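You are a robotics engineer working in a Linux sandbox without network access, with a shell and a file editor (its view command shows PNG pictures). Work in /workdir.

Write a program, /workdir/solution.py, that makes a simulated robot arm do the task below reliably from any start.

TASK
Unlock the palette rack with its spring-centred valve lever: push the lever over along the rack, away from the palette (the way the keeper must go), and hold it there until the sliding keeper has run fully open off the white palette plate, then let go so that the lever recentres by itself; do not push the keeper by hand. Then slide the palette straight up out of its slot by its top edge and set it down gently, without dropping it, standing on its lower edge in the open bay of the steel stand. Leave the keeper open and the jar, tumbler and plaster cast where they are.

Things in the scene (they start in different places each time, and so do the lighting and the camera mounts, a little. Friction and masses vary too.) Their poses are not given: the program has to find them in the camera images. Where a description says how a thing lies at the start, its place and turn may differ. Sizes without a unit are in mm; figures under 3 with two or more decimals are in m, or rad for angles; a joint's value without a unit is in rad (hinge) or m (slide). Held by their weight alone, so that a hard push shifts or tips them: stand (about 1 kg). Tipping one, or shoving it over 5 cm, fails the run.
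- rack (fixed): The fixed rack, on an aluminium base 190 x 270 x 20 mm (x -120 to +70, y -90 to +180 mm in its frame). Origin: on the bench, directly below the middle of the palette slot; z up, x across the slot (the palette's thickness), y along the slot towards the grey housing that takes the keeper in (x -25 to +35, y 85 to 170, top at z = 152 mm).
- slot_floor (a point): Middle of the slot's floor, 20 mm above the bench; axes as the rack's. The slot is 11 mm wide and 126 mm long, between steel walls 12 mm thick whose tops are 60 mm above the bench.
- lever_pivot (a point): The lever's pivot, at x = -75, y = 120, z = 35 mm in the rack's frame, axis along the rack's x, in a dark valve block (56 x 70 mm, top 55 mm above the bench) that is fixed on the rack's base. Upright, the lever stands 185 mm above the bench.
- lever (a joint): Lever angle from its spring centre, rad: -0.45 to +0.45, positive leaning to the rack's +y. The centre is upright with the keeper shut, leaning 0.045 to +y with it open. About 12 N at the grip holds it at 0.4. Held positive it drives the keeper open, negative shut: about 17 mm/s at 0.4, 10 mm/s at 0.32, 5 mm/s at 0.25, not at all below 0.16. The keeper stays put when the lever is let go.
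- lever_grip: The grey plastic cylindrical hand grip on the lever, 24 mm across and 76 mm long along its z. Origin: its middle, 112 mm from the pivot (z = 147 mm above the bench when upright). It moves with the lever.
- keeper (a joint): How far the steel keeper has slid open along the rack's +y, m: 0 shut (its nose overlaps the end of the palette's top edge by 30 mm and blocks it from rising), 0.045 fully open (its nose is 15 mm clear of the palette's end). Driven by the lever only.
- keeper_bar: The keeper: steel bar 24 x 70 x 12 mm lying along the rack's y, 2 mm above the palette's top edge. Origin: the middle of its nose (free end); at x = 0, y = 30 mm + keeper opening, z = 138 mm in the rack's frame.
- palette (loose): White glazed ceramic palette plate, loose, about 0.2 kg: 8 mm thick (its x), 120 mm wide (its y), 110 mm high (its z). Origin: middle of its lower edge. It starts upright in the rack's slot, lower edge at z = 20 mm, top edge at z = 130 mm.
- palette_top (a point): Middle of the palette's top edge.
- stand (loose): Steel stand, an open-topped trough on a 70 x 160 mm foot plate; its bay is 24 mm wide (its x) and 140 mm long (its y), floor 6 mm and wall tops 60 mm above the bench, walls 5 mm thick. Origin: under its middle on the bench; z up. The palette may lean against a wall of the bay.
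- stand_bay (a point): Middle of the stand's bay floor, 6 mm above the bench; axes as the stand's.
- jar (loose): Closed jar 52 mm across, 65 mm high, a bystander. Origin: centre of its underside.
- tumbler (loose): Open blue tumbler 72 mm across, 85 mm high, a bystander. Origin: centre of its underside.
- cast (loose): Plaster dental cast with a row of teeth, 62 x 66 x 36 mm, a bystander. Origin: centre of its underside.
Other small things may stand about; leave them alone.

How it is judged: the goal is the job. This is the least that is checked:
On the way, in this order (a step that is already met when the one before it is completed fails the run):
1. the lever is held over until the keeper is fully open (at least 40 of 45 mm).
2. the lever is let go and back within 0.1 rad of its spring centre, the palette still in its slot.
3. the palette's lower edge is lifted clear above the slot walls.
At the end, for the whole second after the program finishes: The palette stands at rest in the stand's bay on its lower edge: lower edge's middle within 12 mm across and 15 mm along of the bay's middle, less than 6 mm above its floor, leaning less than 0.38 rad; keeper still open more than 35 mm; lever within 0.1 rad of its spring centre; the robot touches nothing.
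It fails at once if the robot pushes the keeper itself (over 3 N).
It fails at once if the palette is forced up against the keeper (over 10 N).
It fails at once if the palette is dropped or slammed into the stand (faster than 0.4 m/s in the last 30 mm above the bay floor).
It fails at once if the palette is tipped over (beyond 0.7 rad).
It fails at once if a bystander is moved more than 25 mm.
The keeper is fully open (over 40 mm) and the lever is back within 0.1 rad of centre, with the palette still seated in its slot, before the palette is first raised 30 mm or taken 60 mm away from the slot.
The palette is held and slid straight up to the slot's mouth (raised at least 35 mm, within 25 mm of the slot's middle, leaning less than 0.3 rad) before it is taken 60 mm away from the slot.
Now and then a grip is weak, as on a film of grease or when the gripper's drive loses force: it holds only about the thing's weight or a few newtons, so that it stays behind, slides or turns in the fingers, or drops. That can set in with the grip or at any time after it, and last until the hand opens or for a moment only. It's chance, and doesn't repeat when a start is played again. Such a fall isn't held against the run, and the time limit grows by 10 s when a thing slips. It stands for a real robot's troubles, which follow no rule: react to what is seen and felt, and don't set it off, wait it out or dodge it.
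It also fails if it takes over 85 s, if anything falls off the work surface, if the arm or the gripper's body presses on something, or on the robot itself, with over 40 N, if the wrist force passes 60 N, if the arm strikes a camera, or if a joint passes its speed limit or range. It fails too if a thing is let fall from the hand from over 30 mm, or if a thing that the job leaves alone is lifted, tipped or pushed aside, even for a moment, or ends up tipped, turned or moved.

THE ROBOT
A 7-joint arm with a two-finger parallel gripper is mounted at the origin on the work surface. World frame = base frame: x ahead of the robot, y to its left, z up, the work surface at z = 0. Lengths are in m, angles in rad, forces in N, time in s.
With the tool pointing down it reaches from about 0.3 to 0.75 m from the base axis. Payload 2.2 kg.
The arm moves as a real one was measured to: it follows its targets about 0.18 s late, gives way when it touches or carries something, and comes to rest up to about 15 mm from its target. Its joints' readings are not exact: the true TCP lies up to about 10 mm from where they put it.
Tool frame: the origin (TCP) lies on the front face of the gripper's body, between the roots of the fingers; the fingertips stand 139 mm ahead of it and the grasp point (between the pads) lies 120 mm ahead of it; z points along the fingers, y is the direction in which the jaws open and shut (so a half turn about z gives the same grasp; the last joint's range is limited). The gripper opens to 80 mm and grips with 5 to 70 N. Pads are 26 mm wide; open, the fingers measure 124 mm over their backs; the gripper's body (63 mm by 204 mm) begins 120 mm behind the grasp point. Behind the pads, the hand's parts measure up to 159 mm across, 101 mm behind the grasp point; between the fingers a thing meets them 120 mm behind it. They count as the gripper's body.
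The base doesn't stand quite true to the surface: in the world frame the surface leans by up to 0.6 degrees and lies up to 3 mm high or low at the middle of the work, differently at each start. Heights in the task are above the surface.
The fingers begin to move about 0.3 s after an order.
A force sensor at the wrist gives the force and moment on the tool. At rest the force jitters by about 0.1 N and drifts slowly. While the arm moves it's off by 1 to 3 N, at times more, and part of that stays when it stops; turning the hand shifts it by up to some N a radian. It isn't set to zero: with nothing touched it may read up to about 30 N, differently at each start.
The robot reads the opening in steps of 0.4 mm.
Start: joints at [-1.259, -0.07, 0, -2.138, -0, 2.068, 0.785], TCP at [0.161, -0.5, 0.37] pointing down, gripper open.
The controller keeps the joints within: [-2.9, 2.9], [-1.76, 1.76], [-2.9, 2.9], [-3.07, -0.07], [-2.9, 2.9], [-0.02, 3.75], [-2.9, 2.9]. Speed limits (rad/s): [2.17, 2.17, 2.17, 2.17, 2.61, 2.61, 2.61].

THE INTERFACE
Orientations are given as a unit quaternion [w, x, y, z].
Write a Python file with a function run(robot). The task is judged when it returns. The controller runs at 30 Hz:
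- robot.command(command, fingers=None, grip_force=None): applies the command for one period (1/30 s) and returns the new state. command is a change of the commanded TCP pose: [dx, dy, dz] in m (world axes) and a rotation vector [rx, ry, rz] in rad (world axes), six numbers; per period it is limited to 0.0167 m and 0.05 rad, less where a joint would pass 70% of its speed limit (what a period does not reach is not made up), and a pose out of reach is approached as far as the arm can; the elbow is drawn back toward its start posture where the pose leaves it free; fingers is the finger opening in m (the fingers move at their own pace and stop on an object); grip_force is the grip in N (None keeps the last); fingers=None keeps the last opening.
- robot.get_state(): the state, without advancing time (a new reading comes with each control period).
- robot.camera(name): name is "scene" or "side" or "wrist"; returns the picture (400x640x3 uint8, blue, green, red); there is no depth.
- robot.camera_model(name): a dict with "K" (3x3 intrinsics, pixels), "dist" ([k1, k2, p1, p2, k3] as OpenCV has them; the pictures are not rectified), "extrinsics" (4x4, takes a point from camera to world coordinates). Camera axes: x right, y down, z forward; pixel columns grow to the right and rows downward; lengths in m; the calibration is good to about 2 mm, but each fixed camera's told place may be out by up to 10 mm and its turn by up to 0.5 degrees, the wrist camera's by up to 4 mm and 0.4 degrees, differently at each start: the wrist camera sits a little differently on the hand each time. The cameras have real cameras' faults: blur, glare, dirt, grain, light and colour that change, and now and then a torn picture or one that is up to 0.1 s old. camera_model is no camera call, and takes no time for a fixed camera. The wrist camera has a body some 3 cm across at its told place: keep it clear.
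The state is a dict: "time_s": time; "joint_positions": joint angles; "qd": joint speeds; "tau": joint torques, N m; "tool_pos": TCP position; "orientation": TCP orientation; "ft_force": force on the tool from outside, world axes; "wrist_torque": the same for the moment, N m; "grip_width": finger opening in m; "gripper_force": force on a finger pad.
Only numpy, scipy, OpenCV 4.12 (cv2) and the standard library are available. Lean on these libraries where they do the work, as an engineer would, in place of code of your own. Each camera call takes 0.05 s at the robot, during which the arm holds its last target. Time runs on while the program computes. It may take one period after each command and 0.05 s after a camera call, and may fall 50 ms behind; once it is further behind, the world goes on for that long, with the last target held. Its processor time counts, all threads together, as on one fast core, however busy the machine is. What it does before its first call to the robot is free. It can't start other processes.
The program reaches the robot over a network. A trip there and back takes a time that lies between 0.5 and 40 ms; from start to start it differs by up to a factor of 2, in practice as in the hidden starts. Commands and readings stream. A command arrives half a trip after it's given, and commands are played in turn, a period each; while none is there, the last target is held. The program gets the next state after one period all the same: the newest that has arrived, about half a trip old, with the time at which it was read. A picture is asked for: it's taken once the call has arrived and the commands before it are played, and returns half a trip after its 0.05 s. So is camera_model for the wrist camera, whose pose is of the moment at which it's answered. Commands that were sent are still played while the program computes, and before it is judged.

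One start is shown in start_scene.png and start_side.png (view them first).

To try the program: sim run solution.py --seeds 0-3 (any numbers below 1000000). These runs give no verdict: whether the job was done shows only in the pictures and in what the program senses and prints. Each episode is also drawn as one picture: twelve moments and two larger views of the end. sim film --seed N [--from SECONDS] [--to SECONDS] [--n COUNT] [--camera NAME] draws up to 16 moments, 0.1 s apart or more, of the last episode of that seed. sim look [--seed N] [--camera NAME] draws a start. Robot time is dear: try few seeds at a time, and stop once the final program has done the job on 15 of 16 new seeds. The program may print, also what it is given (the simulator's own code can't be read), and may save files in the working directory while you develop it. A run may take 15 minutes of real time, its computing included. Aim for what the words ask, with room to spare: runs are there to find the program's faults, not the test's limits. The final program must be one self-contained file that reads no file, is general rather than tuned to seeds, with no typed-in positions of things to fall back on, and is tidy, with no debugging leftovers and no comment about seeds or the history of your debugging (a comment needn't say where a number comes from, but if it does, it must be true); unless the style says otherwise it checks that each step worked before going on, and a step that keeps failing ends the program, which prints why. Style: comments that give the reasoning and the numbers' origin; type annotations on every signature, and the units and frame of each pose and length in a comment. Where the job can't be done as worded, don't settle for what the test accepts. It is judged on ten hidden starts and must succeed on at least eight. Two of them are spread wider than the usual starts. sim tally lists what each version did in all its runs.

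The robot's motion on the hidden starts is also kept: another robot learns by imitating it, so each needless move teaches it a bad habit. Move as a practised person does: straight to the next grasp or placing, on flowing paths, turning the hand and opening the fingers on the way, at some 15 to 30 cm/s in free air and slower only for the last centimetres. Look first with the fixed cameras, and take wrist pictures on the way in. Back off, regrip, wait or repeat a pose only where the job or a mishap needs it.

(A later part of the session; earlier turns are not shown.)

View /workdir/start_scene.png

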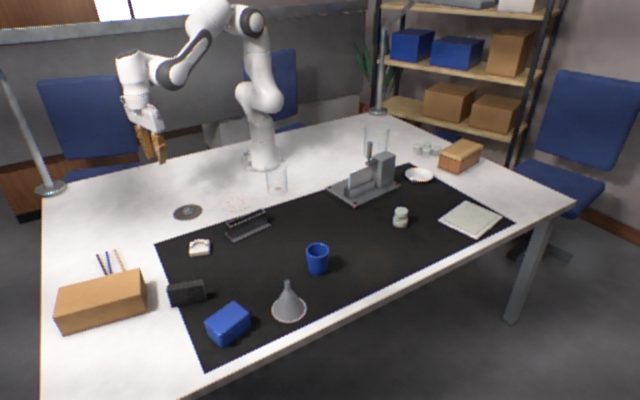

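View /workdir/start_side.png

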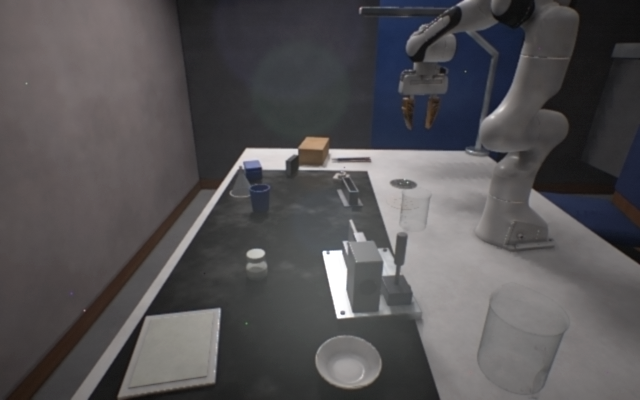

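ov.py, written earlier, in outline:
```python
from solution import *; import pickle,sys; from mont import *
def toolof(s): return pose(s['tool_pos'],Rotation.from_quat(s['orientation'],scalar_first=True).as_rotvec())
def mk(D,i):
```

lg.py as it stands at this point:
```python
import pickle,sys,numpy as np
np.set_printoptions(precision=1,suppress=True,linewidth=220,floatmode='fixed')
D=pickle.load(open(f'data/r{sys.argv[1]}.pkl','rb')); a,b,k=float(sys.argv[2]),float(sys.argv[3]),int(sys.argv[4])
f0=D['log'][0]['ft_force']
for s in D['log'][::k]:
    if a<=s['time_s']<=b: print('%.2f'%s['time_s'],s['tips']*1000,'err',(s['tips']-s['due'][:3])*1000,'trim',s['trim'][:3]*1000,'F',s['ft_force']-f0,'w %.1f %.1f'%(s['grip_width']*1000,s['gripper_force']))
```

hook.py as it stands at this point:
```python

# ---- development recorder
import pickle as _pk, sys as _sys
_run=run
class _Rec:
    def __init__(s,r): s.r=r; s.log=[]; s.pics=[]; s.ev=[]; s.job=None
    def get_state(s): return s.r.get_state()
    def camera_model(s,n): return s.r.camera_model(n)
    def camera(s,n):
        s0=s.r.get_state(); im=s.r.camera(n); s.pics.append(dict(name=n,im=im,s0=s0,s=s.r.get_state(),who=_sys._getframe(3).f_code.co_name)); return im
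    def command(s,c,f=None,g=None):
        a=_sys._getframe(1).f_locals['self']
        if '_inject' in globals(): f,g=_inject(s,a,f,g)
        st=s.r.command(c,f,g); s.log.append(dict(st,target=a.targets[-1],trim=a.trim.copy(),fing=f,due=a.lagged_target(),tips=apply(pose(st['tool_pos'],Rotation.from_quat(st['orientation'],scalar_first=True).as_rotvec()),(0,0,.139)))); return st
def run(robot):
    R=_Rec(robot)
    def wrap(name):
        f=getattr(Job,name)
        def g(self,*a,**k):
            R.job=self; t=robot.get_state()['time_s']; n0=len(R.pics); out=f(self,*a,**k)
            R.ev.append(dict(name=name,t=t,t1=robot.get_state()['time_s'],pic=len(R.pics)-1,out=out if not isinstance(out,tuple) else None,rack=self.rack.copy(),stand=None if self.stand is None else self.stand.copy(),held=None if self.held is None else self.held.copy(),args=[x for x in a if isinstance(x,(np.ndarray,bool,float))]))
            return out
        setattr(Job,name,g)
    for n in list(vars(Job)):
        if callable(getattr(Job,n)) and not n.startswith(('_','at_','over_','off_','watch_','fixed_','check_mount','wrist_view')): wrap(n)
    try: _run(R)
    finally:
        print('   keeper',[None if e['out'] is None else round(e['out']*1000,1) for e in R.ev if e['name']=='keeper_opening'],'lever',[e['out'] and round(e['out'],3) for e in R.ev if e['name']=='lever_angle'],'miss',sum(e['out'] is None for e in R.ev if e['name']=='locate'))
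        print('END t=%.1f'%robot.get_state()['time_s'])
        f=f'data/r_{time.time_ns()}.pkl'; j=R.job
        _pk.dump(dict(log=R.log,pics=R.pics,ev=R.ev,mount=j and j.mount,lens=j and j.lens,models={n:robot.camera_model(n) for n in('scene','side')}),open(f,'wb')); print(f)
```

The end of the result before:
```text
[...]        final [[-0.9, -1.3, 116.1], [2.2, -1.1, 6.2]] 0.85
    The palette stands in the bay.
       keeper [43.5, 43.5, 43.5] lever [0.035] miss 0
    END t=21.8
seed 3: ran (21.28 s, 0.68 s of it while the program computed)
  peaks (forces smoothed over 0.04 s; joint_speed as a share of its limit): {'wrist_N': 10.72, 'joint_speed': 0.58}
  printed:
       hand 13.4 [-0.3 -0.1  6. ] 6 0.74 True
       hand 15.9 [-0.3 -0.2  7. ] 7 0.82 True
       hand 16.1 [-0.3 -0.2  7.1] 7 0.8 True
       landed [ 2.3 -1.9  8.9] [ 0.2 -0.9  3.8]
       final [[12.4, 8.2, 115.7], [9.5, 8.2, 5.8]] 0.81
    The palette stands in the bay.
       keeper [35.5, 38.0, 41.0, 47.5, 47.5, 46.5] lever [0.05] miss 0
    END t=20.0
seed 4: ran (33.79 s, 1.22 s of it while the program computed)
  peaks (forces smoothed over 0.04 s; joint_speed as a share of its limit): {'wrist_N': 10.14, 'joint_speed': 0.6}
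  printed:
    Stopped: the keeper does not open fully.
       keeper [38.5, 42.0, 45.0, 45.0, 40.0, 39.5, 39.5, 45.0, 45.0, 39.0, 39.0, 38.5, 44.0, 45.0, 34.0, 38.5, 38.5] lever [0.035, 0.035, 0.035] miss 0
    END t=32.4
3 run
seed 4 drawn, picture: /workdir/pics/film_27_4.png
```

```bash
cd /workdir; cat > kp.py <<'E'
from ov import *
ims=[]
for s in map(int,sys.argv[1:]):
    D=pickle.load(open(f'data/r{s}.pkl','rb'))
    E=[e for e in D['ev'] if e['name']=='keeper_opening']
    for e in (E[:6] if len(E)>8 else E[-6:]):
        v,T=mk(D,e['pic']); rack=e['rack']
        ys=np.arange(.02,.1,.00025); xs=np.arange(-.025,.025,.00025)
        uv=v.project(apply(rack,grid(xs,ys,[.144]))).reshape(len(xs),len(ys),2).astype(np.float32)
        p=cv2.remap(v.col,uv,None,cv2.INTER_CUBIC)
        for y in(30,75,85): p[:20,(y-20)*4]=(0,0,255)
        if e['out'] is not None: p[-30:,int((e['out']+.01)*4000)]=(0,255,0)
        for x in(-12,12): p[(x+25)*4,:10]=(0,0,255)
        ims.append(p)
    while len(ims)%6: ims.append(0*ims[0])
cv2.imwrite('m2.png',mont(ims,6))
E
python3 kp.py 2 3 4; python3 ov.py 3 "[7,8,9,15,16,17,18,19,20,21]"; python3 lg.py 3 4 22 4
```

View /workdir/m2.png

View /workdir/m.png

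```text
Traceback (most recent call last):
  File "/workdir/kp.py", line 4, in <module>
    D=pickle.load(open(f'data/r{s}.pkl','rb'))
ModuleNotFoundError: No module named 'program'
Traceback (most recent call last):
  File "/workdir/ov.py", line 11, in <module>
    D=pickle.load(open(f'data/r{sys.argv[1]}.pkl','rb')); ims=[]
ModuleNotFoundError: No module named 'program'
Traceback (most recent call last):
  File "/workdir/lg.py", line 3, in <module>
    D=pickle.load(open(f'data/r{sys.argv[1]}.pkl','rb')); a,b,k=float(sys.argv[2]),float(sys.argv[3]),int(sys.argv[4])
ModuleNotFoundError: No module named 'program'
```

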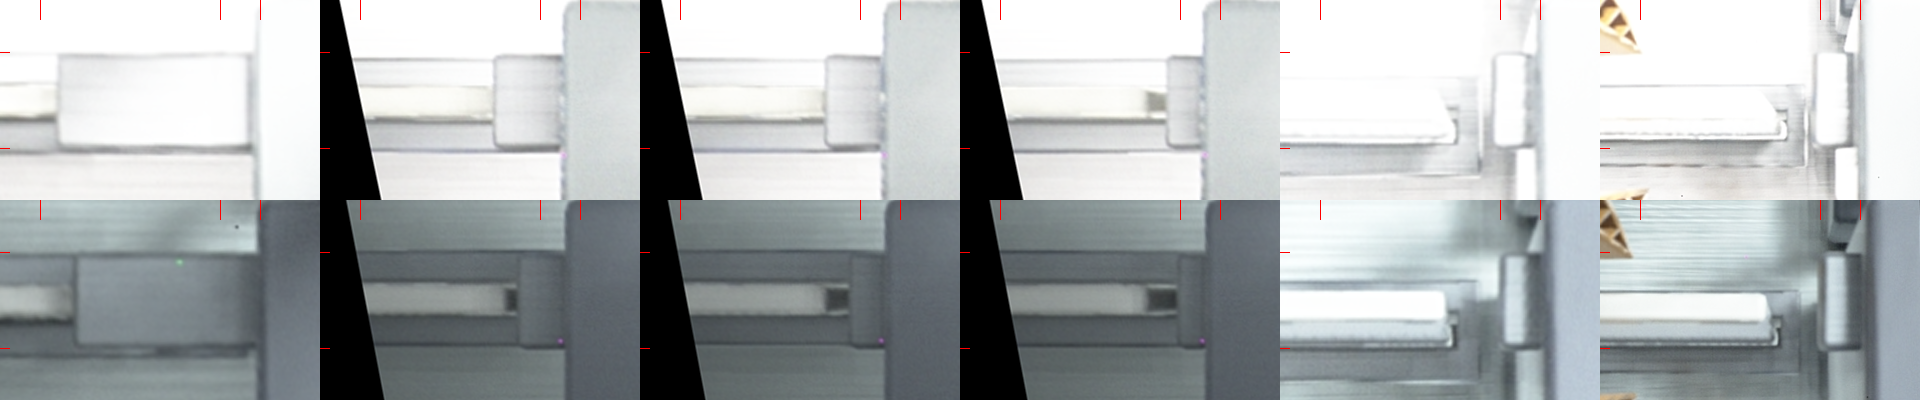

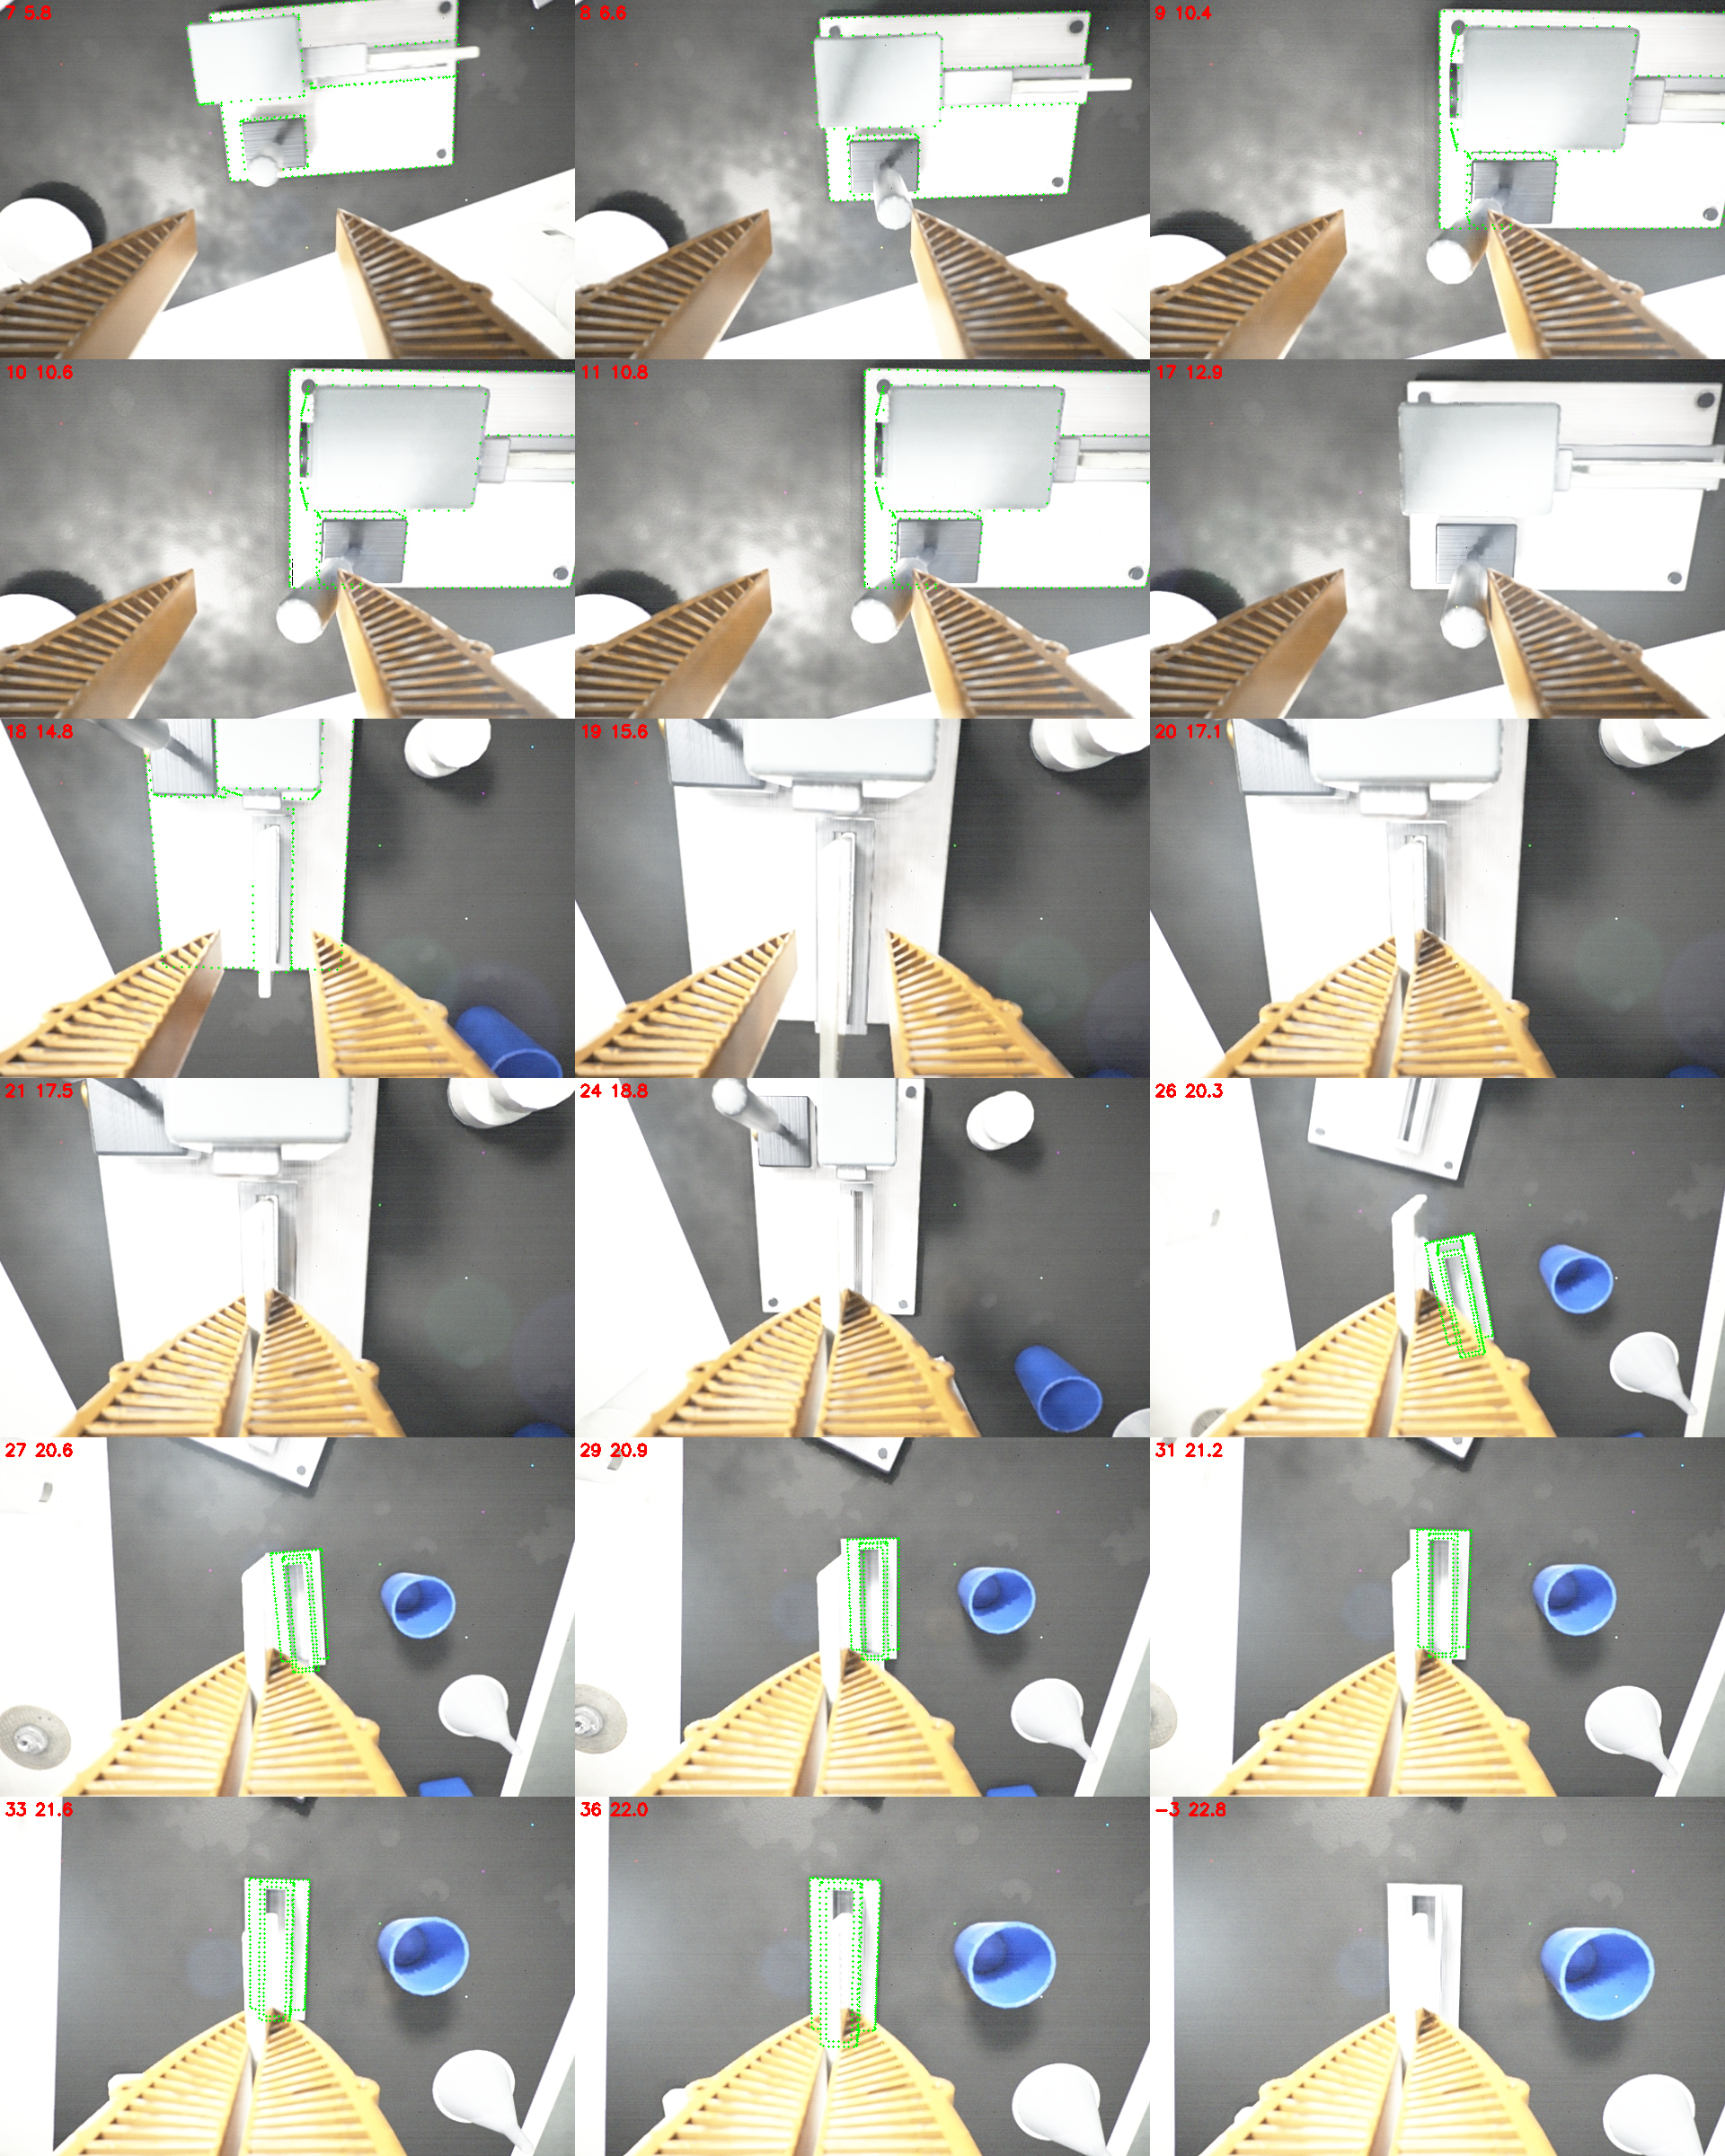

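```bash
cd /workdir; echo "class View: pass" > program.py; sed -i 's/out=out if not isinstance(out,tuple) else None/out=out if not isinstance(out,(tuple,View)) else None/' hook.py
python3 kp.py 2 3 4 && python3 ov.py 3 "[8,9,-6,-5,-4,-3,-2,-1]"; python3 lg.py 3 4 22 4
```

View /workdir/m2.png

View /workdir/m.png

```text
4.12 [ 418.7 -166.3  157.6] err [-1.3  2.3 -5.3] trim [-0.0 -0.1 -3.7] F [-1.7 -0.2 -1.0] w 80.0 0.0
4.25 [ 419.8 -168.0  151.3] err [-0.1  0.7 -1.7] trim [ 0.0 -0.7 -3.7] F [-1.9 -0.2 -0.5] w 80.0 0.0
4.38 [ 420.4 -168.0  149.8] err [ 1.3  0.8 -0.7] trim [ 0.0 -0.9 -3.7] F [-2.5 -0.3  0.1] w 80.0 0.0
4.52 [ 420.0 -164.4  148.2] err [ 1.9  1.4 -1.3] trim [ 0.1 -1.0 -3.7] F [-2.5  0.3 -0.4] w 80.0 0.0
4.65 [ 420.1 -156.5  145.6] err [ 2.8  0.4 -3.6] trim [ 0.0 -0.5 -3.7] F [-1.9 -0.0  0.2] w 80.0 0.0
4.78 [ 420.7 -145.6  144.3] err [ 4.1 -0.5 -4.8] trim [-0.1  0.7 -3.7] F [-2.8 -2.7  0.7] w 80.0 1.1
4.92 [ 419.8 -135.4  145.4] err [ 4.0 -2.2 -3.7] trim [-0.2  2.4 -3.7] F [-1.2 -3.8 -3.7] w 80.0 2.0
5.05 [ 419.3 -125.4  144.7] err [ 4.2 -4.3 -4.4] trim [-0.3  4.9 -3.7] F [-0.4 -7.2 -4.0] w 80.0 3.1
5.18 [ 418.8 -117.2  144.3] err [ 4.4 -6.1 -4.7] trim [-0.5  8.0 -3.7] F [-0.8 -8.7 -3.4] w 80.0 3.8
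5.32 [ 418.6 -112.4  144.9] err [ 4.5 -5.9 -4.1] trim [-0.7 11.0 -3.7] F [-0.5 -9.6 -2.9] w 80.0 4.0
5.45 [ 418.5 -110.2  145.1] err [ 4.3 -4.1 -3.8] trim [-0.9 13.3 -3.7] F [-0.7 -9.5 -2.7] w 80.0 4.1
5.64 [ 418.4 -109.8  145.1] err [ 4.3 -3.7 -3.8] trim [-1.0 14.8 -3.7] F [-0.5 -9.8 -3.3] w 80.0 4.1
5.78 [ 418.5 -109.7  145.3] err [ 4.4 -3.6 -3.7] trim [-1.1 16.4 -3.8] F [-0.5 -9.8 -3.1] w 80.0 4.1
5.91 [ 418.4 -108.8  145.1] err [ 4.2 -2.7 -3.7] trim [-1.1 17.8 -3.8] F [-1.2 -9.8 -3.3] w 80.0 4.2
6.04 [ 418.5 -107.8  145.0] err [ 3.5 -1.9 -2.7] trim [-1.2 18.9 -3.8] F [ -1.3 -10.1  -2.8] w 80.0 4.2
6.17 [ 418.4 -107.3  145.0] err [ 2.6 -1.5 -1.4] trim [-1.3 19.7 -3.8] F [ -1.0 -10.1  -2.8] w 80.0 4.3
6.31 [ 418.4 -107.0  145.0] err [ 2.4 -1.3 -1.0] trim [-1.3 20.3 -3.8] F [-1.2 -9.8 -2.8] w 80.0 4.3
6.44 [ 418.4 -106.7  144.9] err [ 2.4 -1.0 -1.1] trim [-1.3 20.8 -3.8] F [-1.0 -9.9 -2.6] w 80.0 4.3
6.58 [ 418.3 -106.4  144.8] err [ 2.3 -0.6 -1.2] trim [-1.4 21.3 -3.8] F [-0.9 -9.8 -2.2] w 80.0 4.3
6.71 [ 418.2 -106.0  144.7] err [ 2.2 -0.3 -1.3] trim [-1.4 21.5 -3.8] F [-0.8 -9.7 -2.3] w 80.0 4.3
6.84 [ 418.2 -105.9  144.7] err [ 2.2 -0.1 -1.4] trim [-1.4 21.7 -3.8] F [-0.6 -9.8 -2.3] w 80.0 4.3
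6.97 [ 418.1 -105.7  144.7] err [ 2.1  0.0 -1.4] trim [-1.4 21.8 -3.8] F [-0.4 -9.6 -2.1] w 80.0 4.3
7.11 [ 418.0 -105.6  144.6] err [ 2.0  0.2 -1.5] trim [-1.4 21.8 -3.8] F [-0.2 -9.7 -1.9] w 80.0 4.3
7.24 [ 418.0 -105.4  144.6] err [ 2.0  0.3 -1.5] trim [-1.4 21.7 -3.8] F [ 0.1 -9.7 -1.9] w 80.0 4.3
7.38 [ 417.9 -105.3  144.5] err [ 1.9  0.4 -1.5] trim [-1.4 21.6 -3.8] F [-0.1 -9.8 -1.5] w 80.0 4.3
7.58 [ 417.9 -105.2  144.5] err [ 1.9  0.5 -1.6] trim [-1.4 21.5 -3.8] F [ 0.1 -9.6 -1.6] w 80.0 4.3
7.78 [ 417.9 -105.2  144.5] err [ 1.8  0.6 -1.6] trim [-1.4 21.3 -3.8] F [ 0.3 -9.8 -1.7] w 80.0 4.3
7.97 [ 417.8 -105.1  144.4] err [ 1.8  0.6 -1.6] trim [-1.4 21.2 -3.8] F [ 0.5 -9.4 -1.6] w 80.0 4.3
8.18 [ 417.8 -105.1  144.4] err [ 1.8  0.6 -1.6] trim [-1.3 21.0 -3.8] F [ 0.5 -9.5 -1.5] w 80.0 4.3
8.38 [ 417.8 -105.2  144.5] err [ 1.8  0.5 -1.6] trim [-1.9 20.8 -3.3] F [ 0.4 -9.5 -1.4] w 80.0 4.2
8.51 [ 417.7 -105.7  144.6] err [ 1.7  0.0 -1.4] trim [-2.6 20.6 -2.7] F [ 1.0 -9.1 -1.7] w 80.0 4.1
8.64 [ 418.0 -109.5  145.5] err [ 1.7  0.1 -0.5] trim [-3.2 20.3 -2.2] F [ 0.8 -6.5 -1.0] w 80.0 3.6
8.78 [ 418.8 -118.6  147.3] err [1.7 4.7 1.2] trim [-3.8 18.3 -2.2] F [ 0.5 -3.7  0.2] w 80.0 2.5
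8.91 [ 418.9 -131.8  148.4] err [ 0.6 10.0  2.3] trim [-4.2 13.7 -2.9] F [ 0.4 -2.1  0.6] w 80.0 1.1
9.04 [ 416.2 -146.0  147.9] err [-3.0 11.1  0.6] trim [-4.0  7.9 -3.6] F [-1.6  1.4 -1.0] w 80.0 0.0
9.18 [ 415.1 -156.5  153.4] err [-4.5  6.1 -5.0] trim [-2.2  3.5 -1.9] F [-2.2 -0.8 -0.3] w 80.0 0.0
9.31 [ 421.1 -161.0  172.1] err [ 1.5  1.7 -8.6] trim [-1.2  1.9  3.0] F [-2.6 -1.7 -0.0] w 80.0 0.0
9.44 [ 424.4 -162.3  198.7] err [ 4.8  0.4 -2.2] trim [-2.5  1.5  7.8] F [-2.8 -0.1  1.1] w 80.0 0.0
9.64 [ 422.5 -162.9  220.2] err [-0.1  4.5 11.0] trim [-3.5  0.4  6.0] F [-3.0  1.2  1.6] w 80.0 0.0
9.78 [ 420.9 -167.6  216.2] err [-4.6  4.4  7.1] trim [-2.5 -2.0  1.9] F [-3.0  1.5  0.8] w 80.0 0.0
9.91 [ 425.6 -180.7  209.4] err [-7.9  4.0  0.3] trim [ 0.9 -5.1  0.2] F [-2.3  0.2  0.7] w 80.0 0.0
10.04 [ 438.6 -198.3  207.9] err [-3.8  0.5 -1.3] trim [ 4.4 -7.6  0.5] F [-2.9  1.5 -1.5] w 75.2 0.0
10.18 [ 453.5 -215.5  209.7] err [ 2.3 -2.6  0.5] trim [ 5.9 -8.7  0.7] F [-3.7 -0.6 -0.1] w 62.8 0.0
10.31 [ 464.8 -230.0  209.8] err [ 4.7 -3.0  0.6] trim [ 5.3 -8.9  0.4] F [-4.2 -2.2  0.6] w 49.5 0.0
10.44 [ 471.3 -243.9  208.7] err [ 2.3 -2.8 -0.5] trim [ 4.6 -9.2  0.4] F [-4.9 -1.9 -1.9] w 46.2 0.0
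10.57 [ 477.7 -259.6  209.0] err [-0.1 -4.3 -0.2] trim [ 5.0 -9.3  0.6] F [-2.9 -1.1 -1.2] w 45.9 0.0
10.71 [ 486.1 -275.7  210.1] err [-0.6 -6.4  0.9] trim [ 6.1 -8.7  0.5] F [-1.1 -1.2 -1.1] w 45.9 0.0
10.84 [ 495.0 -288.7  209.1] err [-0.3 -5.8  0.3] trim [ 7.1 -7.5  0.1] F [-2.6 -1.2 -0.9] w 45.9 0.0
10.97 [ 501.2 -296.9  202.7] err [ 0.1 -4.7 -1.3] trim [ 7.7 -6.3 -0.3] F [-1.4 -2.7  0.7] w 45.9 0.0
11.17 [ 504.5 -299.3  183.7] err [ 1.3 -3.7 -0.9] trim [ 8.0 -4.9 -0.9] F [-2.9 -1.9 -1.0] w 45.9 0.0
11.30 [ 509.0 -300.1  169.8] err [ 5.8 -4.4  0.2] trim [ 6.7 -3.3 -2.7] F [-2.4 -2.4 -0.6] w 45.9 0.0
11.43 [ 508.8 -299.4  152.3] err [ 5.6 -3.7 -3.3] trim [ 4.2 -1.6 -3.1] F [-2.1 -1.6  0.6] w 45.9 0.0
11.57 [ 504.4 -299.0  133.9] err [ 1.3 -2.5 -3.1] trim [ 2.6 -0.4 -3.6] F [-3.4 -0.9  0.4] w 45.9 0.0
11.70 [ 501.9 -299.7  115.7] err [-0.8 -1.4 -2.6] trim [ 2.4  0.3 -4.3] F [-2.9 -1.7  0.3] w 45.9 0.0
11.83 [ 502.1 -300.2   98.5] err [-0.4 -0.9 -2.7] trim [ 2.7  0.6 -5.1] F [-2.4 -1.9 -1.4] w 45.9 0.0
11.97 [ 503.0 -300.3   85.9] err [ 0.5 -0.9 -4.4] trim [ 2.7  1.0 -4.8] F [-2.3 -1.5 -1.6] w 45.9 0.0
12.10 [ 503.5 -300.3   81.8] err [ 1.1 -1.0 -4.7] trim [ 2.4  1.3 -3.3] F [-2.7 -2.2 -0.6] w 45.9 0.0
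12.23 [ 504.0 -300.6   82.2] err [ 1.5 -1.2 -4.1] trim [ 1.9  1.8 -1.6] F [-2.7 -2.3  0.0] w 41.1 0.0
12.37 [ 504.4 -300.6   83.1] err [ 2.0 -1.2 -3.1] trim [ 1.3  2.2 -0.1] F [-2.7 -2.0 -0.3] w 28.6 0.0
12.50 [ 505.2 -300.4   84.4] err [ 2.7 -1.0 -1.8] trim [0.4 2.7 1.0] F [-2.3 -2.1 -0.1] w 15.4 0.0
12.63 [ 503.9 -300.5   84.9] err [ 1.5 -1.1 -1.3] trim [-0.7  3.1  1.6] F [-2.1 -2.8 -1.9] w 6.2 40.0
12.77 [ 503.7 -300.4   84.9] err [ 1.2 -1.0 -1.4] trim [-1.1  3.6  2.1] F [-2.8 -2.7 -0.6] w 6.2 40.0
12.90 [ 504.1 -299.5   84.9] err [ 1.7 -0.1 -1.3] trim [-1.7  3.8  2.7] F [-3.4 -2.4 -1.0] w 6.2 40.0
13.03 [ 504.2 -298.9   85.2] err [ 1.7  0.4 -2.0] trim [-2.4  3.8  3.3] F [-3.2 -2.1 -2.8] w 6.2 40.0
13.17 [ 504.1 -298.4   88.8] err [ 1.6  1.0 -4.6] trim [-3.0  3.5  5.1] F [-2.8 -2.0 -3.8] w 6.2 40.0
13.37 [ 502.9 -297.0  114.2] err [ 0.5  2.4 -3.0] trim [-3.6  2.9  8.5] F [-2.0 -4.0 -0.6] w 6.2 40.0
13.50 [ 501.6 -296.3  138.2] err [-0.8  3.1  4.0] trim [-3.6  1.9 11.1] F [-1.6 -0.2 -2.9] w 6.2 40.0
13.63 [ 500.8 -295.2  160.2] err [-1.6  4.2  8.0] trim [-3.1  0.5  9.7] F [-2.9 -2.5 -2.5] w 6.2 40.0
13.77 [ 501.5 -296.0  179.1] err [-0.9  3.4  2.8] trim [-2.5 -1.1  9.7] F [-3.6 -3.3 -1.5] w 6.2 40.0
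13.90 [ 502.5 -297.8  200.9] err [0.1 1.6 0.7] trim [-2.3 -2.2 11.4] F [-2.3 -2.7 -3.8] w 6.2 40.0
14.03 [ 502.9 -299.0  227.4] err [0.6 0.4 3.4] trim [-2.5 -2.7 13.2] F [-4.2 -0.7 -1.5] w 6.2 40.0
14.17 [ 502.5 -298.4  251.6] err [0.2 0.9 7.3] trim [-2.7 -2.8 13.3] F [-3.2 -2.3 -0.9] w 6.2 40.0
14.30 [ 503.3 -294.0  264.8] err [-0.3  2.3  7.4] trim [-2.6 -3.1 11.5] F [-2.5 -2.0 -1.0] w 6.2 40.0
14.43 [ 508.8 -281.4  266.2] err [-0.2  1.5  3.6] trim [-1.9 -2.7  9.6] F [-2.8 -2.2 -2.5] w 6.2 40.0
14.57 [ 521.5 -255.5  265.9] err [2.0 1.7 2.8] trim [-1.0 -0.6  8.4] F [-2.7 -4.9 -2.0] w 6.2 40.0
14.70 [ 538.8 -216.9  265.9] err [5.4 7.0 3.0] trim [-0.9  1.4  7.2] F [-3.5 -2.2 -2.1] w 6.2 40.0
14.83 [ 553.4 -176.2  265.9] err [ 5.9 13.1  3.1] trim [-1.9  1.0  6.0] F [-3.5 -2.8 -1.8] w 6.2 40.0
14.97 [ 563.0 -142.2  264.9] err [ 1.3 12.6  2.2] trim [-2.3 -1.0  4.8] F [-3.1 -0.4 -2.1] w 6.2 40.0
15.10 [ 570.3 -112.4  262.2] err [-5.6  7.8 -0.4] trim [-0.3 -1.8  4.3] F [-3.2 -2.1 -0.3] w 6.2 40.0
15.23 [584.4 -80.3 261.4] err [-5.7  5.5 -1.0] trim [ 3.7 -1.0  4.6] F [-5.8 -3.4 -2.9] w 6.2 40.0
15.37 [604.3 -43.4 262.4] err [0.0 7.8 0.1] trim [6.5 0.0 4.8] F [-0.7 -0.3 -2.0] w 6.2 40.0
15.50 [620.3  -6.5 262.0] err [ 1.8 10.2 -0.2] trim [ 7.5 -0.1  4.8] F [-1.0 -0.9 -1.6] w 6.2 40.0
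15.63 [632.4  25.0 260.9] err [ 0.1  8.0 -1.1] trim [ 8.4 -0.6  5.0] F [-0.6 -1.2 -1.7] w 6.2 40.0
15.83 [647.8  56.2 259.5] err [ 1.0  3.9 -1.5] trim [ 9.2 -0.7  5.5] F [-2.6 -0.2 -3.3] w 6.2 40.0
16.03 [652.5  63.9 254.1] err [ 2.2  3.3 -1.3] trim [ 8.5 -1.8  5.7] F [-3.7 -1.8 -3.5] w 6.2 40.0
16.17 [652.6  61.9 249.0] err [ 2.0  0.3 -1.1] trim [ 7.8 -2.5  5.2] F [-3.1 -2.1 -2.0] w 6.2 40.0
16.30 [656.2  63.2 239.2] err [ 4.7 -0.5  3.3] trim [ 6.7 -2.2  3.4] F [-2.8 -2.6  0.0] w 6.2 40.0
16.43 [658.5  69.7 220.9] err [4.6 0.9 0.8] trim [ 5.0 -1.6  0.6] F [-3.8 -1.5 -1.1] w 6.2 40.0
16.57 [657.7  75.5 198.7] err [ 2.3  4.0 -5.6] trim [ 3.6 -2.2 -0.3] F [-2.2 -1.0 -1.8] w 6.2 40.0
16.70 [657.1  75.2 181.0] err [ 1.5  3.8 -7.4] trim [ 2.9 -4.0  0.8] F [-3.1 -2.2 -1.7] w 6.2 40.0
16.83 [657.4  70.1 168.9] err [ 1.8 -1.3 -3.4] trim [ 2.3 -4.8  1.7] F [-1.6 -0.7 -3.5] w 6.2 40.0
16.97 [656.9  67.4 158.0] err [ 1.3 -4.0 -0.2] trim [ 1.6 -3.7  1.0] F [-2.6 -1.7 -1.1] w 6.2 40.0
17.10 [655.6  70.0 145.2] err [-0.0 -1.4 -1.4] trim [ 1.3 -2.4  0.0] F [-2.5 -0.7 -1.6] w 6.2 40.0
17.23 [655.0  73.0 131.7] err [-0.6  1.6 -3.6] trim [ 1.4 -2.3 -0.2] F [-2.6 -1.9 -3.4] w 6.2 40.0
17.37 [655.5  72.2 119.6] err [-0.1  0.8 -3.8] trim [ 1.6 -3.0  0.1] F [-2.4 -2.3 -3.1] w 6.2 40.0
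17.50 [656.1  69.3 108.6] err [ 0.5 -2.1 -2.7] trim [ 1.6 -2.9  0.3] F [-2.8 -2.2 -2.9] w 6.2 40.0
17.63 [656.0  68.5  97.4] err [ 0.4 -2.9 -2.0] trim [ 1.3 -1.8  0.1] F [-2.5 -2.0 -2.3] w 6.2 40.0
17.77 [655.4  70.5  86.0] err [-0.2 -0.9 -2.2] trim [ 1.2 -0.9 -0.3] F [-1.7 -1.4 -2.3] w 6.2 40.0
17.90 [655.3  71.8  77.3] err [-0.3  0.5 -3.4] trim [ 1.4 -0.8  0.0] F [-3.7 -1.4 -3.3] w 6.2 40.0
18.03 [656.2  70.8  74.5] err [ 0.6 -0.6 -1.9] trim [ 1.4 -0.9  1.0] F [-3.1 -1.7  0.5] w 6.2 40.0
18.17 [657.2  69.8  74.5] err [ 1.6 -1.6  2.2] trim [ 1.0 -0.5  0.7] F [-2.7 -2.0  0.4] w 6.2 40.0
18.30 [657.0  69.3  73.9] err [ 1.4 -2.1  5.6] trim [ 0.6 -0.1 -0.1] F [-3.7 -2.1  5.3] w 6.2 40.0
18.43 [657.1  69.3  74.0] err [ 1.5 -2.1  9.6] trim [ 0.6 -0.1 -0.1] F [-2.9 -2.2  3.6] w 6.2 40.0
18.57 [657.1  69.4  74.0] err [ 1.5 -2.0 -0.2] trim [ 0.6 -0.1 -0.1] F [-2.7 -2.0  2.2] w 6.6 25.5
18.70 [657.0  69.8  74.1] err [ 1.4 -1.6 -0.2] trim [ 0.6 -0.1 -0.1] F [-2.9 -1.2 -0.4] w 16.9 0.0
18.83 [657.0  70.1  74.0] err [ 1.4 -1.3 -0.2] trim [ 0.4  0.1 -0.0] F [-2.3 -1.6 -0.1] w 30.1 0.0
18.97 [656.9  70.2  73.9] err [ 1.3 -1.2 -0.3] trim [-0.2  0.6  0.1] F [-2.6 -1.3 -0.1] w 42.9 0.0
19.10 [657.0  70.3  74.4] err [ 1.4 -1.1 -1.6] trim [-0.7  1.1  0.5] F [-2.7 -1.6 -0.9] w 45.9 0.0
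19.23 [656.5  70.3  81.6] err [ 1.0 -1.1 -4.8] trim [-1.3  1.6  2.6] F [-3.0 -2.6 -1.9] w 45.9 0.0
19.37 [656.6  70.3 104.2] err [ 1.0 -1.1 -3.2] trim [-1.6  2.0  6.7] F [-3.1 -2.3 -1.2] w 45.9 0.0
19.50 [657.1  70.7 137.3] err [ 1.5 -0.7  5.2] trim [-2.1  2.4  9.3] F [-1.2 -2.6 -0.9] w 45.9 0.0
19.63 [655.5  71.1 162.8] err [-0.1 -0.3 12.1] trim [-2.5  2.6  7.8] F [-1.9 -1.5  2.3] w 45.9 0.0
19.77 [653.6  71.3 168.2] err [-2.0 -0.1  9.7] trim [-2.2  2.7  3.8] F [-2.6 -2.0  1.0] w 45.9 0.0
19.97 [651.2  70.4 158.7] err [-4.4 -1.0 -0.5] trim [-1.1  2.8  1.4] F [-3.6 -1.6  0.2] w 45.9 0.0
```

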